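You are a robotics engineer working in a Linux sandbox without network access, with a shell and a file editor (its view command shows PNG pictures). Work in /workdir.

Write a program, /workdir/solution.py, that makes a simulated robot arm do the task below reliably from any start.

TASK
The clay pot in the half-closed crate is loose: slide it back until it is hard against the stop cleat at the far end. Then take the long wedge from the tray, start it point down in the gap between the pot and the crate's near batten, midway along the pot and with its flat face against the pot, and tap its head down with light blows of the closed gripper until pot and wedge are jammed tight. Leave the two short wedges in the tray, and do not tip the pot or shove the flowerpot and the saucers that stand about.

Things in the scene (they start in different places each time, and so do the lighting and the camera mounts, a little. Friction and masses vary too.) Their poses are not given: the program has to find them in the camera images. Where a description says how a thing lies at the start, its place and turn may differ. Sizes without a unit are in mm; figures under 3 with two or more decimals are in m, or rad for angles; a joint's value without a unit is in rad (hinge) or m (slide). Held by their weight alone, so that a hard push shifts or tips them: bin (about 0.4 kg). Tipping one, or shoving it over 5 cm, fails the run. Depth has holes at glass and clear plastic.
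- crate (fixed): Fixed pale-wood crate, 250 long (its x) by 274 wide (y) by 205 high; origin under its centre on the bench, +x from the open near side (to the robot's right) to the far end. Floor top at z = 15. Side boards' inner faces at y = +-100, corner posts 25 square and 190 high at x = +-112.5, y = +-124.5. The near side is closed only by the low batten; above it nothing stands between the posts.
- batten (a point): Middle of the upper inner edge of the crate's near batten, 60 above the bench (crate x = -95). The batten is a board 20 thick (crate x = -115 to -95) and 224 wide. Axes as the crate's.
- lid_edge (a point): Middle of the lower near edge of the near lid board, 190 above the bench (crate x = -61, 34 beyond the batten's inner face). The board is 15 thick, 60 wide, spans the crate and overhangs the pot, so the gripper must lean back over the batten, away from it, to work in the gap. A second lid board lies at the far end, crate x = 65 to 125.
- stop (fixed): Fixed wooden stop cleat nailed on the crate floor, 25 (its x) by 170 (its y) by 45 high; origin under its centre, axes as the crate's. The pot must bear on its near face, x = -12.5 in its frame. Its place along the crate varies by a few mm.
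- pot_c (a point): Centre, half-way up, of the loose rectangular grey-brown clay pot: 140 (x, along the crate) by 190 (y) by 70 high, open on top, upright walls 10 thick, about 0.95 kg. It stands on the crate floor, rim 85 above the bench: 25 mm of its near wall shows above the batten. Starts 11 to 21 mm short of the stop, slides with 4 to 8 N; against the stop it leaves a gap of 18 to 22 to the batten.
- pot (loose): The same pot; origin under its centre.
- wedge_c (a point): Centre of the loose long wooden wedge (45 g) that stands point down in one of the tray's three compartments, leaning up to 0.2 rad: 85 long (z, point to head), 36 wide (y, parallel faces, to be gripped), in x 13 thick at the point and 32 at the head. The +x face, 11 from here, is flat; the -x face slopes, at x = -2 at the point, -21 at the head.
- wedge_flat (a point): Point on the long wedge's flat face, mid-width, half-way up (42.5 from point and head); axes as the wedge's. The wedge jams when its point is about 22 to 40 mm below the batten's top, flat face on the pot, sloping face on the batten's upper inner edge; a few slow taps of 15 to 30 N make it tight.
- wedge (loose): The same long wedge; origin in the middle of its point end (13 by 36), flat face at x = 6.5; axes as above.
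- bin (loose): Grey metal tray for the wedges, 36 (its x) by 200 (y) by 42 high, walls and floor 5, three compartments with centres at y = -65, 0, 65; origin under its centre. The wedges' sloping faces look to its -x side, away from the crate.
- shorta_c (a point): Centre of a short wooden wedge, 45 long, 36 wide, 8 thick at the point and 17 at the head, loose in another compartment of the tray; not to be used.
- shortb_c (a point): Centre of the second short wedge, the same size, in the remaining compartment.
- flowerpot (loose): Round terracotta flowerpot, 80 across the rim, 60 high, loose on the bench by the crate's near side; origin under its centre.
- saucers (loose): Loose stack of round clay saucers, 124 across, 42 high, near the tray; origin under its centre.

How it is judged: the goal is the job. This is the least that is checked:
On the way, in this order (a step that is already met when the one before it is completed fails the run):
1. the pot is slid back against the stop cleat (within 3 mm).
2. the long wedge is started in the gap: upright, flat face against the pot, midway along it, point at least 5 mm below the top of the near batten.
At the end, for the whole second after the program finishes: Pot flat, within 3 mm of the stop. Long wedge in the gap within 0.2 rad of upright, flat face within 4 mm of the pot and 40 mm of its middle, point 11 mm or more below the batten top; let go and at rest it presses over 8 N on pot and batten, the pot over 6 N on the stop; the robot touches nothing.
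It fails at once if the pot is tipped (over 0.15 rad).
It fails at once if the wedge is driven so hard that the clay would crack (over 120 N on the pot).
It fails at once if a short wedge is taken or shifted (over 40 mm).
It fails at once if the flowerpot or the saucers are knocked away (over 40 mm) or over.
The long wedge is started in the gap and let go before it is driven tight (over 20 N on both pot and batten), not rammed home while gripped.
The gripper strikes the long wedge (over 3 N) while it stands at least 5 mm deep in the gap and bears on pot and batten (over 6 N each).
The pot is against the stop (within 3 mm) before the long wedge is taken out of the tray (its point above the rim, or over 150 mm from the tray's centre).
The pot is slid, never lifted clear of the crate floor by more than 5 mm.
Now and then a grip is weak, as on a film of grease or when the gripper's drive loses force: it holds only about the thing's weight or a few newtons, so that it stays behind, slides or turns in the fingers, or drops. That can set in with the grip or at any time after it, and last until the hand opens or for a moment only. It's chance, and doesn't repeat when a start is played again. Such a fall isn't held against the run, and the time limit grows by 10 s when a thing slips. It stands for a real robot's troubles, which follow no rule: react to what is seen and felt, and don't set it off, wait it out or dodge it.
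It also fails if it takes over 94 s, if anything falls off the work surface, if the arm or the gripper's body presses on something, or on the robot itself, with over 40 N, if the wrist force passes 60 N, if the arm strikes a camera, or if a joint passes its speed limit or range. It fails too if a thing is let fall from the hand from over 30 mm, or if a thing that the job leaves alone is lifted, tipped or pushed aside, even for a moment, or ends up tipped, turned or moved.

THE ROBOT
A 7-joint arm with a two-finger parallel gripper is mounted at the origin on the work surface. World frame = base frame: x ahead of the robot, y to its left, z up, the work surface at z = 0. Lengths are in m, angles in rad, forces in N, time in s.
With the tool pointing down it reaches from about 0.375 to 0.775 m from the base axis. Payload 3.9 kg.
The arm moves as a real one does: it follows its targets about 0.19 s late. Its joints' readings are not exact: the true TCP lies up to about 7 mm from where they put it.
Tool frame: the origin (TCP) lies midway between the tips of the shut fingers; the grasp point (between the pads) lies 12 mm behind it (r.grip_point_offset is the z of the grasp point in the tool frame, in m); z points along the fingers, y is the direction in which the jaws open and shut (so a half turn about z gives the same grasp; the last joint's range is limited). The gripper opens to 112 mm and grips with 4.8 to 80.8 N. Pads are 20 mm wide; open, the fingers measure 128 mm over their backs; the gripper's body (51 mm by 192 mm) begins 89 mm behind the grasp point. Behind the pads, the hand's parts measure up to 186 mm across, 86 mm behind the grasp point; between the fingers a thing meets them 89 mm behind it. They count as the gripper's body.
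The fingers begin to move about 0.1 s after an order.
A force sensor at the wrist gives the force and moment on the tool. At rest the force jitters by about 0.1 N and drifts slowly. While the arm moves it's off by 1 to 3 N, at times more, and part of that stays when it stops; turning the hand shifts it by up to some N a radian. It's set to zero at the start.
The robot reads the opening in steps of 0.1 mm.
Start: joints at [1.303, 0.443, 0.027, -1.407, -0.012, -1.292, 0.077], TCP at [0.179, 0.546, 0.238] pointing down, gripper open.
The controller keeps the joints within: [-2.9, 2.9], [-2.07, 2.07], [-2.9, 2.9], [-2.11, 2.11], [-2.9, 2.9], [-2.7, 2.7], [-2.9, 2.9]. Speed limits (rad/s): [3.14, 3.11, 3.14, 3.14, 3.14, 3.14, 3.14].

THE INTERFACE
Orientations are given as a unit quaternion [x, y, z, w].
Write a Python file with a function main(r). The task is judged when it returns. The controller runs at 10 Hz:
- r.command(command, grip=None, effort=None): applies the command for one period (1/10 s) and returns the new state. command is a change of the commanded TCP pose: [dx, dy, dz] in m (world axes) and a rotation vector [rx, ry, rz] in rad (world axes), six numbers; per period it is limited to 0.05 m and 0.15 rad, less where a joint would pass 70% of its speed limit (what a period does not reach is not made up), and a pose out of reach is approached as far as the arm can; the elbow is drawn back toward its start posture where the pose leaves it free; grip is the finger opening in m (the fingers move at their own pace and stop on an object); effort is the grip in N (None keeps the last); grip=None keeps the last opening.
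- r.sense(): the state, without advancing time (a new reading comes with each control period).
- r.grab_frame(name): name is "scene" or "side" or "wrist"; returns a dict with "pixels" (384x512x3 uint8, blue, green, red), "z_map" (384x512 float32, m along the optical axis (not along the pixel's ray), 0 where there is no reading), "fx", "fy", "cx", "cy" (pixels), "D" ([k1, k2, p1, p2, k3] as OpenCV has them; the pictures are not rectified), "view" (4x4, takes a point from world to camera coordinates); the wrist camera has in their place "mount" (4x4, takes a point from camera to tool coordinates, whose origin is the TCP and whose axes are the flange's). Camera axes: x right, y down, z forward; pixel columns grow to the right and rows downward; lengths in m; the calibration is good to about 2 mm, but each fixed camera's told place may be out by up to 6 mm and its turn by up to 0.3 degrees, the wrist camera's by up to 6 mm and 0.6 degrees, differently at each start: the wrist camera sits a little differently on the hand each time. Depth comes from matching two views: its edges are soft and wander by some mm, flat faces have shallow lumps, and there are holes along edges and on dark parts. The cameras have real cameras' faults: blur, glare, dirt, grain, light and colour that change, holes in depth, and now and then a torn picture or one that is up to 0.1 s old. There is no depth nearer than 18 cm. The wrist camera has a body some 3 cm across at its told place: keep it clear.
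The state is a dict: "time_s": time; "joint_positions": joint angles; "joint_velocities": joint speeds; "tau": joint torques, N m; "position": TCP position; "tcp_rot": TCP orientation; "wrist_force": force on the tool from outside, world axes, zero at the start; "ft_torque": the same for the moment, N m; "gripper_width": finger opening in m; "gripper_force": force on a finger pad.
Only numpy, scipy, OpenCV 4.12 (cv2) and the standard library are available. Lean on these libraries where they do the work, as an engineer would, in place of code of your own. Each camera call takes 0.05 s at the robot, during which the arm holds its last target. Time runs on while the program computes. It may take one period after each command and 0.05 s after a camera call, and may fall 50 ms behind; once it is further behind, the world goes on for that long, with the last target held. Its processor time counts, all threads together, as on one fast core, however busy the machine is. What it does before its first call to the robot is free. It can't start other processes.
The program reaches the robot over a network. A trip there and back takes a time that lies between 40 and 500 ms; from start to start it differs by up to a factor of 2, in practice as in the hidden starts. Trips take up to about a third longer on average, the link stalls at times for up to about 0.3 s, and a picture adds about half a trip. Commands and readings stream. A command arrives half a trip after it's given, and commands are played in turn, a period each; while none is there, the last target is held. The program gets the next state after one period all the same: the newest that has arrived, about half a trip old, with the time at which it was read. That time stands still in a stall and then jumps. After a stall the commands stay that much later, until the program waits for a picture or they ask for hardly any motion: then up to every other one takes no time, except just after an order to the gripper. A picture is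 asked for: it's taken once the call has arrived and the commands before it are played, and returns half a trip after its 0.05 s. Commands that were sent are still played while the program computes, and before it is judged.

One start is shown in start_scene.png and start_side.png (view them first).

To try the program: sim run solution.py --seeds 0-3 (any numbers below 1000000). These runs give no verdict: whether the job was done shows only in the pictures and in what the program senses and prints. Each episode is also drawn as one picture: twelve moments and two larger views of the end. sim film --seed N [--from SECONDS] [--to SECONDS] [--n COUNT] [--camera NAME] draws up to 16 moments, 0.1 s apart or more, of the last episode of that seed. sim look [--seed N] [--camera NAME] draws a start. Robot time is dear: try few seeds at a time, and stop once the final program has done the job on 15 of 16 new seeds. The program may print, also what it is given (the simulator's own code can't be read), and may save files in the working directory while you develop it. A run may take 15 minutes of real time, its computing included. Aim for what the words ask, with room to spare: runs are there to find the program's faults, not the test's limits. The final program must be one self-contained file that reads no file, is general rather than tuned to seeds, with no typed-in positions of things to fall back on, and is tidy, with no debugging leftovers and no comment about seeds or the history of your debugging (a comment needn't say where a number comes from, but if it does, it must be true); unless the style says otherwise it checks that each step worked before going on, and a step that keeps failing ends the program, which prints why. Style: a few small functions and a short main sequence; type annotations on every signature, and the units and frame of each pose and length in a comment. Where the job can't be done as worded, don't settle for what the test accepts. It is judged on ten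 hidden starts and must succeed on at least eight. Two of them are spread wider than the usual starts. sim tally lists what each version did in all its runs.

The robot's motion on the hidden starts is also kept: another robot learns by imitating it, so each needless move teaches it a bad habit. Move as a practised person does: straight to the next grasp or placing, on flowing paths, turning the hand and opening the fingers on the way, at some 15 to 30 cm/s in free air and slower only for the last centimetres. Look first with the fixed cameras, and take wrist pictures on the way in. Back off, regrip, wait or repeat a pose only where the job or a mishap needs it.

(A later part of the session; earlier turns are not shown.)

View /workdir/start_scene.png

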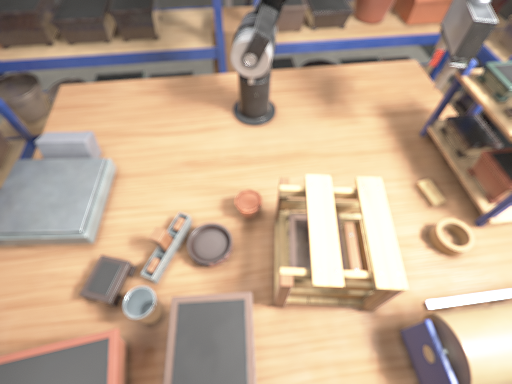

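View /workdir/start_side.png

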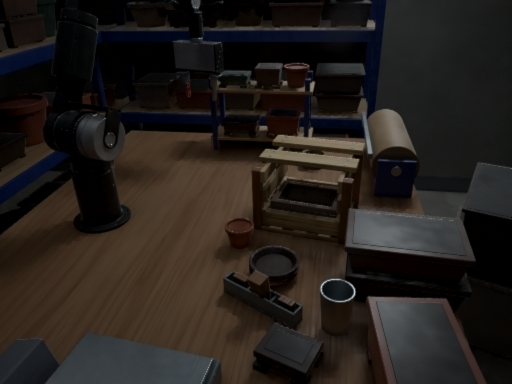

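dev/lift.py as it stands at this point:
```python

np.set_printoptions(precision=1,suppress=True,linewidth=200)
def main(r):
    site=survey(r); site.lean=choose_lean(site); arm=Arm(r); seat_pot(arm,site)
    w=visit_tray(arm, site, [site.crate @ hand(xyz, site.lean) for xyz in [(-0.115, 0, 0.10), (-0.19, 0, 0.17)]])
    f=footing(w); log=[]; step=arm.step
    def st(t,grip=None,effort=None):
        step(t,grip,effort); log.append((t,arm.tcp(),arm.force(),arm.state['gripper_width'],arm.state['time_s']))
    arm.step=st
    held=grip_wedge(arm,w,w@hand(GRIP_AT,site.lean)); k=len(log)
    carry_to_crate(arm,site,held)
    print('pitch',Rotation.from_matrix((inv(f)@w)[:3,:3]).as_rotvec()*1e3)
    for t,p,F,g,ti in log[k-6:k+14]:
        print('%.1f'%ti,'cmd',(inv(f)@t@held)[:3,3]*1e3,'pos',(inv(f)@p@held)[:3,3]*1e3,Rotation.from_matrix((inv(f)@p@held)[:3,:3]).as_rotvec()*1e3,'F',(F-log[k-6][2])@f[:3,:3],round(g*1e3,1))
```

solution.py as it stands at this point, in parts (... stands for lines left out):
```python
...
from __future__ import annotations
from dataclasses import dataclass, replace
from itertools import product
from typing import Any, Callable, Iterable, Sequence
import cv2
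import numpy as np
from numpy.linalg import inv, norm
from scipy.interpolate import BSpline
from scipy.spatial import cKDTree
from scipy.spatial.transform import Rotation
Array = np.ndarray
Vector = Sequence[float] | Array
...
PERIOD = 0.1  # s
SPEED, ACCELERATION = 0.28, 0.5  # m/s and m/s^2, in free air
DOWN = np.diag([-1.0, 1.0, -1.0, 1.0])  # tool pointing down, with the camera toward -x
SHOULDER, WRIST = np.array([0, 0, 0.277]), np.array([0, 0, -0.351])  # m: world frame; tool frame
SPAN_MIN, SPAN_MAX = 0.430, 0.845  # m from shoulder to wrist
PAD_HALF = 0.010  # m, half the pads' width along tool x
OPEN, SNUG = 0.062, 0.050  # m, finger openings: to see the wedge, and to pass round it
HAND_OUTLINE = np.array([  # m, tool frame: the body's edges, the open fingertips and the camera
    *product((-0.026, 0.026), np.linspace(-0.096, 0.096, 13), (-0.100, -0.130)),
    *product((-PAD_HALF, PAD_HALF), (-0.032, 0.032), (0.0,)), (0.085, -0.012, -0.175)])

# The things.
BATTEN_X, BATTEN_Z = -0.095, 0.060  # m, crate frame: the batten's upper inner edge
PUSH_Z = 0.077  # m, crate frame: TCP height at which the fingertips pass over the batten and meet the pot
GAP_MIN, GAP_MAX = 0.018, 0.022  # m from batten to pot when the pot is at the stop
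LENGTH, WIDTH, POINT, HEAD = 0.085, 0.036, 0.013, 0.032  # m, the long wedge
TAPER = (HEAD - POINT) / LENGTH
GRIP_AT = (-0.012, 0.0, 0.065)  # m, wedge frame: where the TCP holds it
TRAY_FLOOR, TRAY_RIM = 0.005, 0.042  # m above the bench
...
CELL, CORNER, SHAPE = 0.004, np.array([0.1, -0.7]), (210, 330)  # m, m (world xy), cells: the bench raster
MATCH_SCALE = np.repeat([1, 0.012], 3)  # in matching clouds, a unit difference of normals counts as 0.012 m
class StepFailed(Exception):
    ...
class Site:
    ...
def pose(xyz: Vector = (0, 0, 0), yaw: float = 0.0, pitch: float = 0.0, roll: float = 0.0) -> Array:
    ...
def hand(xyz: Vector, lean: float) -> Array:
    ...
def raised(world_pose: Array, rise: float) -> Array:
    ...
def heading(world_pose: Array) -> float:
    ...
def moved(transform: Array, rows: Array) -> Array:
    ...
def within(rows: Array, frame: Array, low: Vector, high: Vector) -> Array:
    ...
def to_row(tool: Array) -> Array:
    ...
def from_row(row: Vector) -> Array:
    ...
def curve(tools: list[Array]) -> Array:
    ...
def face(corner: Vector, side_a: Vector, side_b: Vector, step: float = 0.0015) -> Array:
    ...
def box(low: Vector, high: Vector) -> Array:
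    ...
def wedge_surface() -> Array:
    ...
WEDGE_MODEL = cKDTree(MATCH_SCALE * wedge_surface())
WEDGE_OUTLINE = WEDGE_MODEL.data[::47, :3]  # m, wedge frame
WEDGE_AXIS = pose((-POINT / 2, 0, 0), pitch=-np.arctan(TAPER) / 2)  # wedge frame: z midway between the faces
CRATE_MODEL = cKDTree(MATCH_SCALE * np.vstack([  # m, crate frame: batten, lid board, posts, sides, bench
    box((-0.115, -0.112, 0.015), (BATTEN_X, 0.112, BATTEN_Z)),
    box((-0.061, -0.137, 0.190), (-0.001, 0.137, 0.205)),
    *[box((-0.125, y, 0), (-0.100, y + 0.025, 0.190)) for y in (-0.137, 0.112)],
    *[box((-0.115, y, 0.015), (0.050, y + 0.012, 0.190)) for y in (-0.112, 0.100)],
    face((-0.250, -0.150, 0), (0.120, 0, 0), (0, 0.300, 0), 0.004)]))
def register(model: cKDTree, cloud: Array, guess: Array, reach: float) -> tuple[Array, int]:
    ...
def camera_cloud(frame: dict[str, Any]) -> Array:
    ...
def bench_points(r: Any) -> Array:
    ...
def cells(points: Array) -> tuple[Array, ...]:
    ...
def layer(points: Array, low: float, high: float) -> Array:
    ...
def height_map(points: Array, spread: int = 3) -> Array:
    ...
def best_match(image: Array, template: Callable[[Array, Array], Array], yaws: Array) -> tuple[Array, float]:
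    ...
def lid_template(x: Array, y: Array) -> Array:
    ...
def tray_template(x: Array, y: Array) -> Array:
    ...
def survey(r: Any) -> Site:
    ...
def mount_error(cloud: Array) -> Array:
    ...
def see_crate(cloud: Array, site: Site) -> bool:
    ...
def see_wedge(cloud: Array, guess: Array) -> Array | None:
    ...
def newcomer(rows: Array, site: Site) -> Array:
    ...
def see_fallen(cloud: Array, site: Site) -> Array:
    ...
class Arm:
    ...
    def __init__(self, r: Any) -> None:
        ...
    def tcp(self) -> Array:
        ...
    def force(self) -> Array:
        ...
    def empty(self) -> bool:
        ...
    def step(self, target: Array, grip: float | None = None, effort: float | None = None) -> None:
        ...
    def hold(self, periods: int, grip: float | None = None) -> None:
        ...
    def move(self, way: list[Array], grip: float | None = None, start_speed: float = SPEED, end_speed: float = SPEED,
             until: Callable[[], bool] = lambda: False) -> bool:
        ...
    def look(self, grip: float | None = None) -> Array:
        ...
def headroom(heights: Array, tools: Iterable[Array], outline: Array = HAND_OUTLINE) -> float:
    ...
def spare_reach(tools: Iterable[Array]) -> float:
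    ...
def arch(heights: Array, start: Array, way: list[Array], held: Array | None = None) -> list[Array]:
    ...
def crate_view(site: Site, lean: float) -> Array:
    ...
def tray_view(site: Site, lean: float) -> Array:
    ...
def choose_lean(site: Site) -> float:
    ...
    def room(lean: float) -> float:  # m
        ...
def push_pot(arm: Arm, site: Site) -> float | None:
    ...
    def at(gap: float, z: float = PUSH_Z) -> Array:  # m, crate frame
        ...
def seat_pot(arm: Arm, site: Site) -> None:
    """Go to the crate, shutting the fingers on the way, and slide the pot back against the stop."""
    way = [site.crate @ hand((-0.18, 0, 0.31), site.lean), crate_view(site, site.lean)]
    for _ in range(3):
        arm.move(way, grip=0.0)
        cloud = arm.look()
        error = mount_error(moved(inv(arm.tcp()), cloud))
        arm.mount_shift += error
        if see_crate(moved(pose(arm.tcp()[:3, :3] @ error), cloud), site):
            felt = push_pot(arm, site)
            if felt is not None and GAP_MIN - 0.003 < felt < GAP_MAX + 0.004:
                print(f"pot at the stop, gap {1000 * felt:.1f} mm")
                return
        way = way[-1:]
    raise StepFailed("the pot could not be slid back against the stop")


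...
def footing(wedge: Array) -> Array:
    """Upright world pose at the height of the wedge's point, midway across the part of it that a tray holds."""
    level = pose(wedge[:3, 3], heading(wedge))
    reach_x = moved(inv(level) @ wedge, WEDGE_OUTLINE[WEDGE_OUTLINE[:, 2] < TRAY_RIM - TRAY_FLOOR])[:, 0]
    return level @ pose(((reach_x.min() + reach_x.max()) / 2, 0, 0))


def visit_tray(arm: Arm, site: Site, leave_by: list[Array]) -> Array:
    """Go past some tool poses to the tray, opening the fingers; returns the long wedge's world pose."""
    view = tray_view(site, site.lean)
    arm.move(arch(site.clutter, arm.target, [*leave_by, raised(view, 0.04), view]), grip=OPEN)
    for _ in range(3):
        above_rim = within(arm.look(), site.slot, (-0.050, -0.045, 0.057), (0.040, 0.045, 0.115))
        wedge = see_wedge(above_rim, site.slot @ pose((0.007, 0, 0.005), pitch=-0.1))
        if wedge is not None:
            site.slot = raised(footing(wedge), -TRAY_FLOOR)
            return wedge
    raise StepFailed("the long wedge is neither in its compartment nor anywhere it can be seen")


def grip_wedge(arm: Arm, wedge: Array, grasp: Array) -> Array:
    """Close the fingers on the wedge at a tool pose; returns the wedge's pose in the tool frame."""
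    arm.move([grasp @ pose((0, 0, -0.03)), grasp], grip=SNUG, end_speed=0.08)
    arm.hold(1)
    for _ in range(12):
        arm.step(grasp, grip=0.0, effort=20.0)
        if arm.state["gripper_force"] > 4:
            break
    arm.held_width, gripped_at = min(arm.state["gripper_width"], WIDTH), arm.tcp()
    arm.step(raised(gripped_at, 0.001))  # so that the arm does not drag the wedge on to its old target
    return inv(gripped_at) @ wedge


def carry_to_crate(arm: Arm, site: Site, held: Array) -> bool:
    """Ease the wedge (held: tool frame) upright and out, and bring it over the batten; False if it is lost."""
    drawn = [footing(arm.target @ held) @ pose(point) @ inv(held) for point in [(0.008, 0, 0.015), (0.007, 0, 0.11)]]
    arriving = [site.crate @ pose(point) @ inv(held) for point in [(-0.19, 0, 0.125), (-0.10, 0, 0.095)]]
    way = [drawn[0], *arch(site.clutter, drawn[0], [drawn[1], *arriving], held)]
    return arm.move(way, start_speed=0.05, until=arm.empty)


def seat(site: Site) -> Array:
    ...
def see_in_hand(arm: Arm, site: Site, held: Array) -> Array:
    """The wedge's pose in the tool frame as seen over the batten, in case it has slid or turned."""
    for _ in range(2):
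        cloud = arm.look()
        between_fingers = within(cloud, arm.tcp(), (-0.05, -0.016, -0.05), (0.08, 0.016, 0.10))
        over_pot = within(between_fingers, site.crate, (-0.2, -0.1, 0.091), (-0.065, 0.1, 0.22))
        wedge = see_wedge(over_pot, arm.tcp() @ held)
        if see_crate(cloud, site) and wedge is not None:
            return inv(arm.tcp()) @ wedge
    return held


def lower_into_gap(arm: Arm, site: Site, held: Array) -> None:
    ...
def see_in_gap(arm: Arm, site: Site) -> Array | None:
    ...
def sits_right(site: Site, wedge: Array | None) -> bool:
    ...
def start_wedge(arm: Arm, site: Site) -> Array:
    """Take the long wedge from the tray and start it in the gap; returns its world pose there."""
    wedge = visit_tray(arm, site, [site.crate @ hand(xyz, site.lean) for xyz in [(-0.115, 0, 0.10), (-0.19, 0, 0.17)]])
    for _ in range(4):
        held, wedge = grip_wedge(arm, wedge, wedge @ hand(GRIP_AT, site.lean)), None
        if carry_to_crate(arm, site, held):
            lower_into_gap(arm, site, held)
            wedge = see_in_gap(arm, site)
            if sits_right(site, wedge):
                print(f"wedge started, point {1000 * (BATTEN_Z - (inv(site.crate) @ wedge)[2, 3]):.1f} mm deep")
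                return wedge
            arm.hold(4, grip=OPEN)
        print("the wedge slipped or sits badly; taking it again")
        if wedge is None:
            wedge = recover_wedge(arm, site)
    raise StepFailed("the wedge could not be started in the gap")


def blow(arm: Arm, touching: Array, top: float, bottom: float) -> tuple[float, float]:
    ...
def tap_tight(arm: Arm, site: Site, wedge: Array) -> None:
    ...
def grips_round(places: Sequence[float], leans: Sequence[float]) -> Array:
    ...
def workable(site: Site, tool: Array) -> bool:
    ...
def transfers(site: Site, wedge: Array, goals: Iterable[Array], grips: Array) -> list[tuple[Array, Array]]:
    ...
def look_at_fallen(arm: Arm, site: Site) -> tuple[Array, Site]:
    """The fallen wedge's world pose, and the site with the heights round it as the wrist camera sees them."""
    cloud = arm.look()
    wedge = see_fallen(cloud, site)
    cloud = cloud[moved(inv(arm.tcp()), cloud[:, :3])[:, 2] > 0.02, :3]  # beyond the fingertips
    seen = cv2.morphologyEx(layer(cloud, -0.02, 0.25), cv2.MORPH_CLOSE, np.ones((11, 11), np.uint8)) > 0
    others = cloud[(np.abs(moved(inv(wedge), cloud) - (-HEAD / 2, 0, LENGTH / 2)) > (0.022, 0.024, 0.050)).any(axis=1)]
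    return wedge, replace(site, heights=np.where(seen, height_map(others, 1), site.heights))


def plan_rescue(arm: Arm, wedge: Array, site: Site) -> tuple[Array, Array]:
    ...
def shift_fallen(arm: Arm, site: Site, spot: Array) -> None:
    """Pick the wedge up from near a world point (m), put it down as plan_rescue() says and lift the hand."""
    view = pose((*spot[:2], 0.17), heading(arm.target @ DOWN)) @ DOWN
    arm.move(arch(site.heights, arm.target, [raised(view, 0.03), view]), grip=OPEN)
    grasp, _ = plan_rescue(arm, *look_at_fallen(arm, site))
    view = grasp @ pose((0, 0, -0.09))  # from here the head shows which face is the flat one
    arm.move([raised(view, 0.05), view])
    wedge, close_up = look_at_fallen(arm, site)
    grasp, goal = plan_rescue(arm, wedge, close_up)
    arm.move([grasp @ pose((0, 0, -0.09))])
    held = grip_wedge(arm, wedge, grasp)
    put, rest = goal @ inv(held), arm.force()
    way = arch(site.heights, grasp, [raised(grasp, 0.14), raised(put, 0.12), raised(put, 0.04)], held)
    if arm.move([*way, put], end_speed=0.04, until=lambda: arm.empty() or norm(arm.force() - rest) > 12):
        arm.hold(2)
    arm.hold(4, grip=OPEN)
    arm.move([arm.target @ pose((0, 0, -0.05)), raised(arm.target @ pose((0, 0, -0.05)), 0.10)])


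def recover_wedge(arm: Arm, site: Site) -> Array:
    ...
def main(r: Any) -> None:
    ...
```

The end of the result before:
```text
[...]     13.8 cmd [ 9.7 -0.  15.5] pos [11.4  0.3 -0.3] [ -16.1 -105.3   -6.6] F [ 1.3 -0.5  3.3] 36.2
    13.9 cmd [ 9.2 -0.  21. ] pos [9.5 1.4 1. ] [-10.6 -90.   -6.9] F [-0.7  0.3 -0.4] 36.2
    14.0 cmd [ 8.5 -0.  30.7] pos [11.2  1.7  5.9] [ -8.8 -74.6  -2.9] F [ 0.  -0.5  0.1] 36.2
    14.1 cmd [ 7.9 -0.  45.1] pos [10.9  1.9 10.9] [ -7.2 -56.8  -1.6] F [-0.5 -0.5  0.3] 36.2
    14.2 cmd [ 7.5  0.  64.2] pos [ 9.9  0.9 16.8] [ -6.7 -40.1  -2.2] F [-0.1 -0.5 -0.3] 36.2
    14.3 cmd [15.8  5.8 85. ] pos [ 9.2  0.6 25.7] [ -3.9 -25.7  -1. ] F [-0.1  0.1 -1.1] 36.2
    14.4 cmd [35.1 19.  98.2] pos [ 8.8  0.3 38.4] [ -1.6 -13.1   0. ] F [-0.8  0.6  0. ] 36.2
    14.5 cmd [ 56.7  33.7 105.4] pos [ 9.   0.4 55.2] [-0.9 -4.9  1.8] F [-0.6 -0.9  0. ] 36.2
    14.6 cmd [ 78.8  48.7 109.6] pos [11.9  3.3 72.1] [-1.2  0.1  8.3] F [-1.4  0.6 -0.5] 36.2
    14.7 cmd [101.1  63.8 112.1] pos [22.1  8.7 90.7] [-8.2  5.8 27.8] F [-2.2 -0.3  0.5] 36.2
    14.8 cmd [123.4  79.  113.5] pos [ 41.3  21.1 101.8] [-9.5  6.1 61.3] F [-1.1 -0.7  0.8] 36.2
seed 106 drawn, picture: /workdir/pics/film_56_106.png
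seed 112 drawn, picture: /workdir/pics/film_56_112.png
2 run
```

```bash
cd /workdir; python3 - <<'E'
s=open('solution.py').read()
def rep(a,b):
    global s
    assert s.count(a)==1,a
    s=s.replace(a,b)
rep('''def visit_tray(''','''def squared_to_tray(wedge: Array, cloud: Array) -> Array:
    """The wedge's world pose turned about its head to be level sideways and parallel to the tray's near wall."""
    base = footing(wedge)
    wall = moved(inv(base), within(cloud, base, (-0.026, -0.160, 0.005), (-0.012, 0.160, 0.030)))
    wall = wall[wall[:, 3] < -0.95]
    yaw = heading(base) - (np.polyfit(wall[:, 1], wall[:, 0], 1)[0] if len(wall) > 300 else 0.0)
    head = np.array([-HEAD / 2, 0, LENGTH])
    return pose(moved(wedge, head), yaw, -np.arcsin(wedge[2, 0])) @ pose(-head)


def visit_tray(''')
rep('''        above_rim = within(arm.look(), site.slot,''','''        cloud = arm.look()
        above_rim = within(cloud, site.slot,''')
rep('''            site.slot = raised(footing(wedge), -TRAY_FLOOR)
''','''            wedge = squared_to_tray(wedge, cloud)
            site.slot = raised(footing(wedge), -TRAY_FLOOR)
''')
rep('''        arm.step(grasp, grip=0.0, effort=20.0)
''','''        arm.step(raised(grasp, 0.002), grip=0.0, effort=20.0)  # easing up keeps the wedge from being pressed down
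''')
rep('''    arm.held_width, gripped_at = min(arm.state["gripper_width"], WIDTH), arm.tcp()
    arm.step(raised(gripped_at, 0.001))  # so that the arm does not drag the wedge on to its old target
    return inv(gripped_at) @ wedge
''','''    arm.held_width = min(arm.state["gripper_width"], WIDTH)
    return inv(arm.tcp()) @ wedge
''')
rep("    way = [drawn[0], *arch(site.clutter, drawn[0],","    way = [raised(arm.target, 0.004), drawn[0], *arch(site.clutter, drawn[0],")
open('solution.py','w').write(s)
E
cat solution.py dev/lift.py > dev.py; sim run dev.py --seeds 106,112; sim tally | tail -1
```

```text
seed 106: ran (18.09 s, 0.69 s of it while the program computed)
  peaks (forces smoothed over 0.04 s; joint_speed as a share of its limit): {'wrist_N': 11.76, 'joint_speed': 0.24}
  printed:
    pot at the stop, gap 19.0 mm
    pitch [   0.  -108.1    0. ]
    13.4 cmd [11.3  0.5  0.7] pos [2.3 1.3 8.2] [  2.2 -98.2   2.2] F [0. 0. 0.] 50.0
    13.6 cmd [11.3  0.5  0.7] pos [6.9 1.1 3.5] [   2.4 -102.5   -0.3] F [-0.2 -0.8  0.3] 50.0
    13.7 cmd [11.3  0.5  0.7] pos [9.6 0.9 0.8] [   2.4 -104.1   -0.9] F [ 0.  -0.1 -0.2] 50.0
    13.8 cmd [11.3  0.5  0.7] pos [11.1  0.4 -0. ] [   1.7 -105.3   -0. ] F [-0.4 -0.3  0.4] 46.5
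    13.8 cmd [11.3  0.5  0.7] pos [11.8  0.1 -0.1] [   0.8 -106.8    0.6] F [-0.3 -0.4  0.4] 36.5
    13.9 cmd [11.3  0.5  0.7] pos [12.2 -0.   0. ] [   0.  -108.1    0. ] F [-1.2 -0.3  0.5] 36.0
    14.1 cmd [11.1  0.5  3.5] pos [12.3 -0.3 -0.1] [  -0.4 -108.6   -1.4] F [-1.7  0.   1. ] 36.0
    14.2 cmd [10.4  0.5  6.9] pos [12.5 -0.4 -0.1] [  -0.6 -109.3   -1.7] F [-1.4 -0.9  1.2] 36.0
    14.2 cmd [9.6 0.5 9.3] pos [12.5 -0.3 -0.2] [  -0.1 -109.1   -1.1] F [-2.1 -1.2  2.4] 36.0
    14.3 cmd [ 8.8  0.5 12. ] pos [12.4  0.1 -0. ] [   1.  -107.9   -0.7] F [-0.6 -0.6  0. ] 36.0
    14.4 cmd [ 8.2  0.5 17.2] pos [11.9  0.9  2. ] [   1.6 -100.3   -1.1] F [-0.  -0.8 -0.2] 36.0
    14.6 cmd [ 7.6  0.5 26.7] pos [10.3  0.8  5.9] [ -1.2 -83.5  -2.8] F [-1.3 -0.2 -0.6] 36.0
    14.7 cmd [ 7.1  0.5 41. ] pos [9.3 0.2 9.2] [ -2.9 -66.   -2.5] F [-0.4 -0.5  0.3] 36.0
    14.8 cmd [ 6.7  0.5 60.1] pos [ 8.6  0.5 12.7] [ -1.8 -46.9  -1.9] F [-0.7 -0.8 -0.4] 36.0
    14.8 cmd [12.3 -4.6 82. ] pos [ 8.2  0.6 18.1] [ -0.6 -30.7  -1.1] F [-0.9 -0.4  0.3] 36.0
    15.0 cmd [ 29.5 -19.7  96.4] pos [ 6.9 -0.2 27.4] [ -1.3 -14.1  -1.2] F [ 0.5 -0.5  0.1] 36.0
    15.1 cmd [ 49.2 -37.  104.2] pos [ 6.2 -0.1 39.1] [-0.8 -4.  -1. ] F [-1.2 -1.4 -1. ] 36.0
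    15.2 cmd [ 69.4 -54.8 108.9] pos [ 8.5  2.3 56.1] [ 6.4 -1.6 -0.1] F [-0.3  1.3 -0.3] 36.0
    15.2 cmd [ 89.9 -72.8 111.7] pos [13.1 -3.4 75. ] [ 6.   2.4 -8.5] F [-0.9 -0.4  0.4] 36.0
    15.3 cmd [110.5 -90.8 113.3] pos [ 22.8 -17.   91.1] [  1.5   9.7 -19. ] F [-1.2 -1.5  1.6] 36.0
seed 112: ran (17.39 s, 0.51 s of it while the program computed)
  peaks (forces smoothed over 0.04 s; joint_speed as a share of its limit): {'wrist_N': 12.25, 'joint_speed': 0.19}
  printed:
    pot at the stop, gap 20.0 mm
    pitch [   0.  -115.5   -0. ]
    12.8 cmd [11.   0.4 -1.6] pos [0.5 1.  8.7] [   0.7 -103.3    3. ] F [0. 0. 0.] 50.0
    12.9 cmd [11.   0.4  0.4] pos [5.9 0.6 3.6] [   0.1 -108.3    2.3] F [ 0.2  0.  -0.1] 50.0
    13.0 cmd [11.   0.4  0.4] pos [9.3 0.5 0.7] [  -0.1 -110.7    2.1] F [-0.2 -0.1 -0.1] 50.0
    13.1 cmd [11.   0.4  0.4] pos [11.1  0.1 -0.1] [  -1.3 -112.7    1.9] F [ 0.2 -0.3  0.1] 49.1
    13.2 cmd [11.   0.4  0.4] pos [12.2 -0.1  0.2] [  -1.  -115.4    0.3] F [-0.3  0.1  0.2] 39.4
    13.3 cmd [11.   0.4  0.4] pos [12.3 -0.   0. ] [  -0.  -115.5   -0. ] F [-0.3 -0.8  2.1] 36.0
    13.4 cmd [10.7  0.4  3.2] pos [12.2  0.  -0.1] [   0.6 -115.5    0.2] F [-0.6 -1.4  5.1] 36.0
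    13.5 cmd [10.   0.4  6.4] pos [12.2  0.1 -0.2] [   0.9 -115.7    0.3] F [-0.9 -1.6  7.3] 36.0
    13.6 cmd [9.3 0.4 8.7] pos [12.3  0.1 -0.2] [   1.7 -115.8   -0.3] F [-1.4 -2.   8.1] 36.0
    13.7 cmd [ 8.6  0.4 10.9] pos [11.5  1.1  0. ] [   4.6 -110.7   -1.2] F [ 1.7 -0.4  0.4] 36.0
    13.8 cmd [ 7.9  0.4 15.8] pos [8.3 1.6 1.8] [  5.4 -96.6  -3.8] F [-0.7 -0.2 -0.6] 36.0
    13.9 cmd [ 7.2  0.4 25.1] pos [9.  0.5 6.1] [  2.  -80.2  -1.5] F [ 0.3 -0.6 -0.2] 36.0
    14.0 cmd [ 6.7  0.4 39.2] pos [9.4 0.2 9.9] [  0.5 -61.    1. ] F [-0.2 -0.1 -0.3] 36.0
    14.1 cmd [ 6.3  0.4 58. ] pos [ 8.7  0.4 14.1] [  0.5 -41.9   1.8] F [-0.5 -0.3 -0.5] 36.0
    14.2 cmd [11.3  3.9 80.2] pos [ 7.7 -0.1 20.5] [ -0.5 -24.4   0.4] F [-0.2 -0.8 -0.6] 36.0
    14.3 cmd [29.6 16.1 95.5] pos [ 7.5  1.4 29.5] [  2.  -12.6   0.2] F [ 0.9 -0.3 -2. ] 36.0
    14.4 cmd [ 51.2  30.5 103.7] pos [ 7.6  2.3 46.6] [ 3.3 -4.9  2.1] F [-0.5 -0.1 -1.4] 36.0
    14.5 cmd [ 73.6  45.4 108.5] pos [ 9.3  3.3 66.2] [ 0.7 -0.   6.5] F [-1.3 -1.2  0.1] 36.0
    14.6 cmd [ 96.2  60.4 111.3] pos [16.6  7.5 84.6] [-5.   5.4 21.1] F [-1.6 -0.2 -0.6] 36.0
    14.7 cmd [118.8  75.5 112.9] pos [31.9 16.1 97.1] [-9.   6.9 47.3] F [-1.4 -1.1  1.2] 36.0
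seed 106 drawn, picture: /workdir/pics/film_58_106.png
seed 112 drawn, picture: /workdir/pics/film_58_112.png
2 run
The program as it stands hasn't run.
```

```bash
cd /workdir; sim tally | tail -4; python3 - <<'E'
s=open('solution.py').read()
def rep(a,b):
    global s
    assert s.count(a)==1,a
    s=s.replace(a,b)
a=s.index("def grip_wedge"); b=s.index("def carry_to_crate")
s=s[:a]+'''def grip_wedge(arm: Arm, wedge: Array, grasp: Array, draw: Array) -> Array:
    """Grip the wedge at a tool pose; returns the wedge's pose in the tool frame.

    The hand is already creeping along draw (m per period, world) as the fingers meet the wedge:
    joints that had to break loose with the wedge in hand would jolt the tray.
    """
    arm.move([grasp @ pose((0, 0, -0.03)), pose(-2 * draw) @ grasp], grip=SNUG, end_speed=0.08)
    arm.hold(1)
    for period in range(-1, 14):
        arm.step(pose(min(period, 6) * draw) @ grasp, grip=0.0 if period > 0 else SNUG, effort=20.0)
        if arm.state["gripper_force"] > 4:
            break
    arm.held_width = min(arm.state["gripper_width"], WIDTH)
    return inv(grasp) @ wedge


'''+s[b:]
rep('''def carry_to_crate(arm: Arm, site: Site, held: Array) -> bool:
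    """Ease the wedge (held: tool frame) upright and out, and bring it over the batten; False if it is lost."""
    drawn = [footing(arm.target @ held) @ pose(point) @ inv(held) for point in [(0.008, 0, 0.015), (0.007, 0, 0.11)]]
''','''def carry_to_crate(arm: Arm, site: Site, wedge: Array, held: Array) -> bool:
    """Ease the wedge (held: tool frame) out of its world pose and bring it over the batten; False if it is lost."""
    drawn = [footing(wedge) @ pose((0.007, 0, z)) @ inv(held) for z in (0.035, 0.11)]
''')
rep("    way = [raised(arm.target, 0.004), drawn[0], *arch(site.clutter, drawn[0],","    way = [drawn[0], *arch(site.clutter, drawn[0],")
rep('''        held, wedge = grip_wedge(arm, wedge, wedge @ hand(GRIP_AT, site.lean)), None
        if carry_to_crate(arm, site, held):
''','''        held = grip_wedge(arm, wedge, wedge @ hand(GRIP_AT, site.lean), 0.002 * wedge[:3, 2])
        arrived, wedge = carry_to_crate(arm, site, wedge, held), None
        if arrived:
''')
rep("held = grip_wedge(arm, wedge, grasp)\n","held = grip_wedge(arm, wedge, grasp, np.zeros(3))\n")
open('solution.py','w').write(s)
E
sed -i 's/grip_wedge(arm,w,w@hand(GRIP_AT,site.lean))/grip_wedge(arm,w,w@hand(GRIP_AT,site.lean),.002*w[:3,2])/; s/carry_to_crate(arm,site,held)/carry_to_crate(arm,site,w,held)/; s/k-6:k+14/k-6:k+10/' dev/lift.py; cat solution.py dev/lift.py > dev.py; sim run dev.py --seeds 106,112; sim tally | tail -2
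```

```text
version 15, solution.py: 4 runs, on seeds 101,106,112,114; peak wrist force 29 N, highest fall 2 mm, largest shift of a thing to be left alone 12 mm
version 16, dev.py: 2 runs, on seeds 106,112; peak wrist force 12 N, highest fall 0 mm, largest shift of a thing to be left alone 12 mm
version 17, dev.py: 2 runs, on seeds 106,112; peak wrist force 12 N, highest fall 0 mm, largest shift of a thing to be left alone 13 mm
The program as it stands hasn't run.
seed 106: ran (17.99 s, 0.57 s of it while the program computed)
  peaks (forces smoothed over 0.04 s; joint_speed as a share of its limit): {'wrist_N': 10.84, 'joint_speed': 0.24}
  printed:
    pot at the stop, gap 19.4 mm
    pitch [  -0.  -101.5   -0. ]
    13.4 cmd [11.9 -0.   2. ] pos [10.8  0.4 -1.7] [   1.5 -100.4   -1.3] F [0. 0. 0.] 50.0
    13.5 cmd [11.7 -0.   4. ] pos [12.1 -0.2 -2.6] [   0.6 -101.2   -0.4] F [-0.8 -0.4  0.4] 50.0
    13.6 cmd [11.5  0.   6. ] pos [12.7 -0.7 -2.6] [  -0.6 -102.5    0.3] F [-0.6 -0.   0.1] 50.0
    13.7 cmd [11.3 -0.   8. ] pos [12.7 -1.  -2.5] [  -1.7 -103.2   -0.4] F [-0.9  0.   0.4] 48.0
    13.8 cmd [11.  -0.   9.9] pos [12.9 -1.2 -2.2] [  -1.4 -104.3   -2.2] F [-0.8 -0.4 -0.6] 37.4
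    13.9 cmd [10.8  0.  11.9] pos [13.4 -1.   0.2] [  -0.9 -105.8   -2.5] F [-1.1 -0.7 -0.5] 36.0
    14.0 cmd [10.3  0.  15.3] pos [13.3 -0.2  3.4] [   0.3 -105.4   -1.4] F [-0.6 -0.3  0.3] 35.8
    14.1 cmd [ 9.7 -0.  20. ] pos [13.4  0.3  6.3] [   1.  -105.5   -0.3] F [-0.6 -0.7 -0.3] 36.0
    14.2 cmd [ 9.1 -0.  24.7] pos [12.8  0.4  8.8] [   1.1 -104.3    0.1] F [-1.8  0.  -0.7] 36.0
    14.3 cmd [ 8.7 -0.  29.4] pos [11.6  0.1 11.2] [   0.4 -100.5   -0.2] F [ 0.4 -0.9 -0.7] 36.0
    14.4 cmd [ 8.2 -0.  35.5] pos [ 9.6 -0.1 15.8] [ -1.  -91.2  -0.6] F [-0.5 -0.6  0.3] 36.0
    14.5 cmd [ 7.6 -0.  46.2] pos [ 8.4  0.2 20.3] [ -2.6 -77.5  -1.9] F [-1.  -0.  -0.9] 36.0
    14.6 cmd [ 7.1  0.  61.9] pos [ 8.3 -0.4 24.7] [ -3.6 -63.1  -1.5] F [-1.4 -0.1 -0.2] 36.0
    14.7 cmd [ 9.2 -1.9 82. ] pos [ 8.1 -0.1 29.3] [ -2.2 -49.1  -1.1] F [-1.2 -0.4 -0.2] 36.0
    14.8 cmd [ 24.9 -15.6  96.4] pos [ 8.   0.  35.6] [ -0.7 -34.5  -0.6] F [-1.1 -0.1  0.2] 36.0
    14.9 cmd [ 45.1 -33.2 104. ] pos [ 7.2 -0.4 43.8] [ -0.8 -20.   -0.8] F [-0.  -0.   0.1] 36.0
seed 112: ran (17.35 s, 0.59 s of it while the program computed)
  peaks (forces smoothed over 0.04 s; joint_speed as a share of its limit): {'wrist_N': 10.67, 'joint_speed': 0.19}
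  printed:
    pot at the stop, gap 19.7 mm
    pitch [  -0.  -108.2    0. ]
    12.9 cmd [12.2 -0.  -0. ] pos [11.   0.2 -1.5] [   0.7 -107.1    0.6] F [0. 0. 0.] 50.0
    13.0 cmd [12. -0.  2.] pos [12.8 -0.3 -2.4] [  -0.4 -109.1    0.1] F [-0.4  0.4  0.4] 50.0
    13.1 cmd [11.7 -0.   4. ] pos [13.8 -0.6 -2. ] [  -0.2 -111.8   -1.4] F [0.1 0.  0.8] 50.0
    13.2 cmd [11.5 -0.   6. ] pos [13.4  0.2 -2.3] [   2.6 -111.5   -1.5] F [-0.   0.2  0.3] 49.1
    13.3 cmd [11.3 -0.   8. ] pos [12.9  0.7 -2. ] [   4.6 -110.8   -1.9] F [-0.3  0.4  0.3] 39.4
    13.4 cmd [11.1 -0.   9.9] pos [12.1  0.   0.2] [   2.7 -108.9   -2.3] F [-0.5 -0.3 -0. ] 36.0
    13.5 cmd [10.6  0.  13.4] pos [11.3 -1.1  3.1] [  -0.5 -106.9   -3. ] F [-0.3 -0.  -0.4] 36.0
    13.6 cmd [ 9.9 -0.  18. ] pos [11.1 -1.   5.9] [  -0.8 -107.    -1.9] F [ 0.1 -0.2 -0.1] 36.0
    13.7 cmd [ 9.4  0.  22.7] pos [10.8 -0.8  8.7] [  -0.6 -105.5   -1.6] F [-0.6 -0.2 -0.1] 36.0
    13.8 cmd [ 8.9  0.  27.4] pos [ 9.  -0.4 11.3] [  0.6 -98.8  -3.8] F [-0.5  0.6 -0.6] 36.0
    13.9 cmd [ 8.4  0.  33.3] pos [ 7.6 -0.3 16.2] [  0.6 -86.1  -4.6] F [-0.4  0.  -0.1] 36.0
    14.0 cmd [ 7.7  0.  43.8] pos [ 9.5 -0.2 21.5] [  0.1 -73.6  -0.7] F [ 0.  -0.1 -0.1] 36.0
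    14.1 cmd [ 7.1  0.  59.3] pos [10.4 -0.1 26.4] [ -0.2 -59.8   1.7] F [ 0.2 -0.3  0.5] 36.0
    14.2 cmd [ 8.3  0.9 79.7] pos [ 9.4 -0.1 30.8] [  0.  -45.2   0.7] F [-0.6 -0.3  0.2] 36.0
    14.3 cmd [24.4 11.6 95.5] pos [ 8.6  1.1 38. ] [  2.5 -28.7  -0.2] F [-0.6 -0.6 -1.2] 36.0
    14.4 cmd [ 46.6  26.3 103.7] pos [ 8.7  3.  50.9] [  5.6 -14.1   1.5] F [-0.2  0.7  0. ] 36.0
seed 106 drawn, picture: /workdir/pics/film_60_106.png
seed 112 drawn, picture: /workdir/pics/film_60_112.png
2 run
version 18, dev.py: 2 runs, on seeds 106,112; peak wrist force 11 N, highest fall 0 mm, largest shift of a thing to be left alone 1 mm
The program as it stands hasn't run.
```

```bash
cd /workdir; sed -i 's/site,held/site,w,held/g' dev/inj.py; (cat solution.py; echo DROP=15; cat dev/inj.py) > dev.py; sim run dev.py --seeds 19,20 | grep -v 'tap of'; sim tally | tail -2; awk 'length>120{print FNR}' solution.py
```

```text
seed 19: ran (58.04 s, 1.52 s of it while the program computed)
  peaks (forces smoothed over 0.04 s; joint_speed as a share of its limit): {'wrist_N': 23.15, 'joint_speed': 0.69}
  printed:
    pot at the stop, gap 18.8 mm
    the wedge slipped or sits badly; taking it again
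    wedge started, point 24.6 mm deep
    done: pot and wedge are jammed, gap 18.3 mm
seed 20: stopped at 39.14 s: the force at the wrist passed 60 N (39.14 s, 1.04 s of it while the program computed)
  peaks (forces smoothed over 0.04 s; joint_speed as a share of its limit): {'wrist_N': 60.05, 'joint_speed': 0.63}
  printed:
    pot at the stop, gap 19.0 mm
    the wedge slipped or sits badly; taking it again
seed 19 drawn, picture: /workdir/pics/film_62_19.png
seed 20 drawn, picture: /workdir/pics/film_62_20.png
2 run
version 19, dev.py: 2 runs, on seeds 19-20; peak wrist force 60 N, highest fall 85 mm, largest shift of a thing to be left alone 46 mm
The program as it stands hasn't run.
```

```bash
cd /workdir; sim film --seed 20 --from 16 --to 39.1 --n 16 --camera side
```

View /workdir/pics/film_62_20.png

```text
picture: /workdir/pics/part_22_20.png
```

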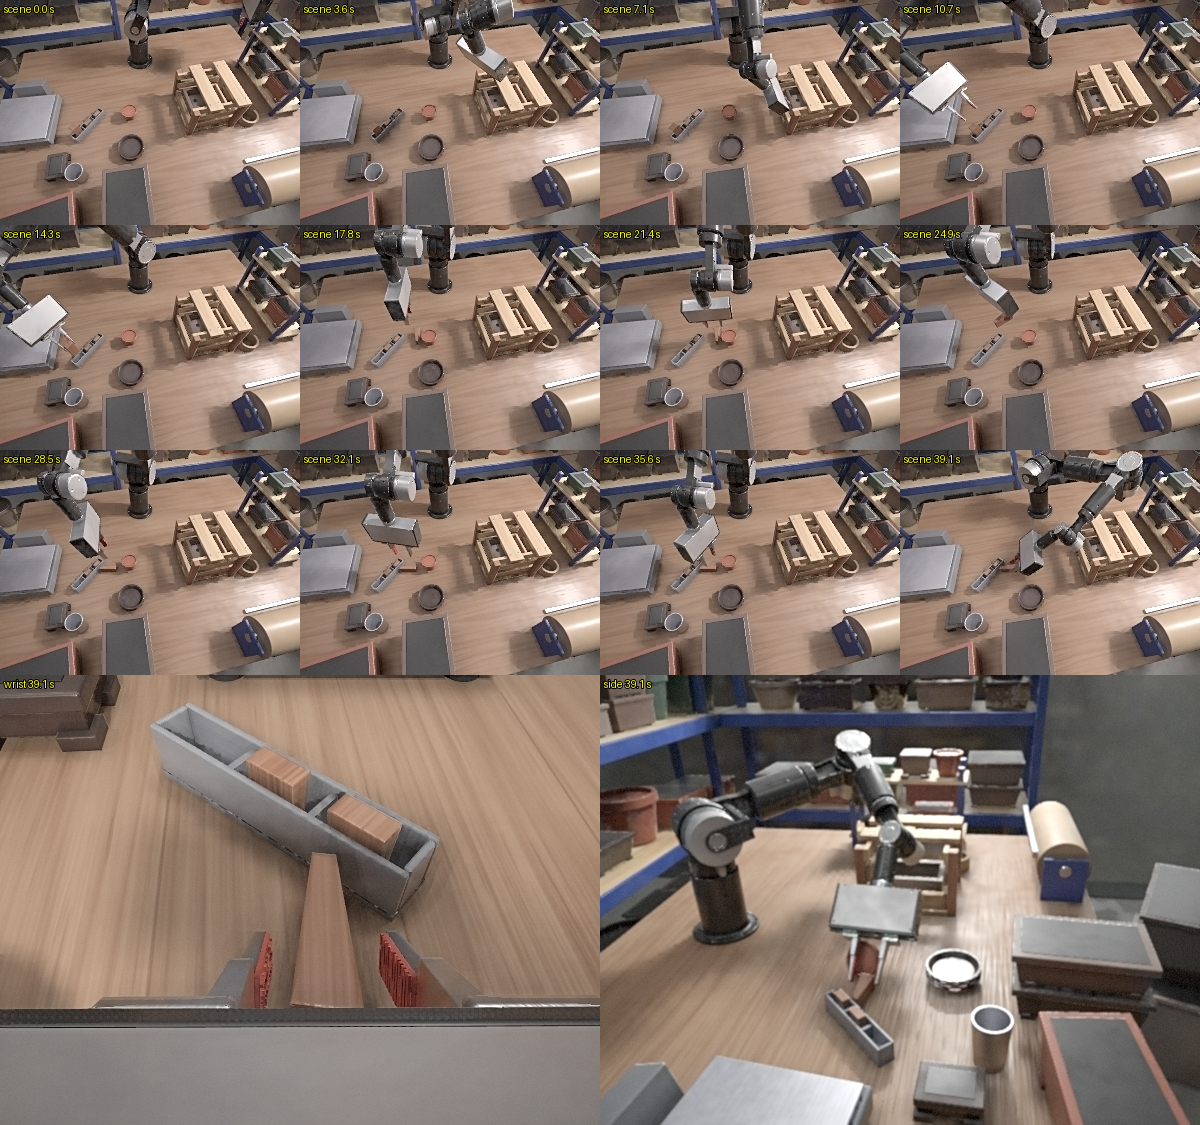

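```bash
cd /workdir; python3 - <<'E'
s=open('solution.py').read()
def rep(a,b):
    global s
    assert s.count(a)==1,a
    s=s.replace(a,b)
rep('''    seen = cv2.morphologyEx(layer(cloud, -0.02, 0.25), cv2.MORPH_CLOSE, np.ones((11, 11), np.uint8)) > 0
''','''    beside = height_map(moved(raised(wedge, 0.02), WEDGE_OUTLINE), 6) > 0  # where the fingers go
''')
rep("np.where(seen, height_map(others, 1), site.heights))","np.maximum(height_map(others, 1), site.heights * ~beside))")
rep("(-0.100, -0.130)),","(-0.100, -0.130, -0.160)),")
rep("(-0.032, 0.032), (0.0,))","(-0.032, 0.032), (0.0, -0.030, -0.060))")
rep("the body's edges, the open fingertips and the camera","the body's edges, the open fingers and the camera")
open('solution.py','w').write(s)
E
(cat solution.py; echo DROP=15; cat dev/inj.py) > dev.py; sim run dev.py --seeds 20,21 | grep -v 'tap of'; sim tally | tail -2; awk 'length>120{print FNR}' solution.py
```

```text
seed 20: ran (19.72 s, 0.67 s of it while the program computed)
  peaks (forces smoothed over 0.04 s; joint_speed as a share of its limit): {'wrist_N': 12.8, 'joint_speed': 0.26}
  printed:
    pot at the stop, gap 19.3 mm
    the wedge slipped or sits badly; taking it again
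    stopped: the fallen wedge lies where the hand cannot take it
seed 21: ran (26.64 s, 1.01 s of it while the program computed)
  peaks (forces smoothed over 0.04 s; joint_speed as a share of its limit): {'wrist_N': 12.73, 'joint_speed': 0.69}
  printed:
    pot at the stop, gap 22.1 mm
    the wedge slipped or sits badly; taking it again
    stopped: the fallen wedge lies where the hand cannot take it
seed 20 drawn, picture: /workdir/pics/film_64_20.png
seed 21 drawn, picture: /workdir/pics/film_64_21.png
2 run
version 20, dev.py: 2 runs, on seeds 20-21; peak wrist force 13 N, highest fall 98 mm, largest shift of a thing to be left alone 2 mm
The program as it stands hasn't run.
```

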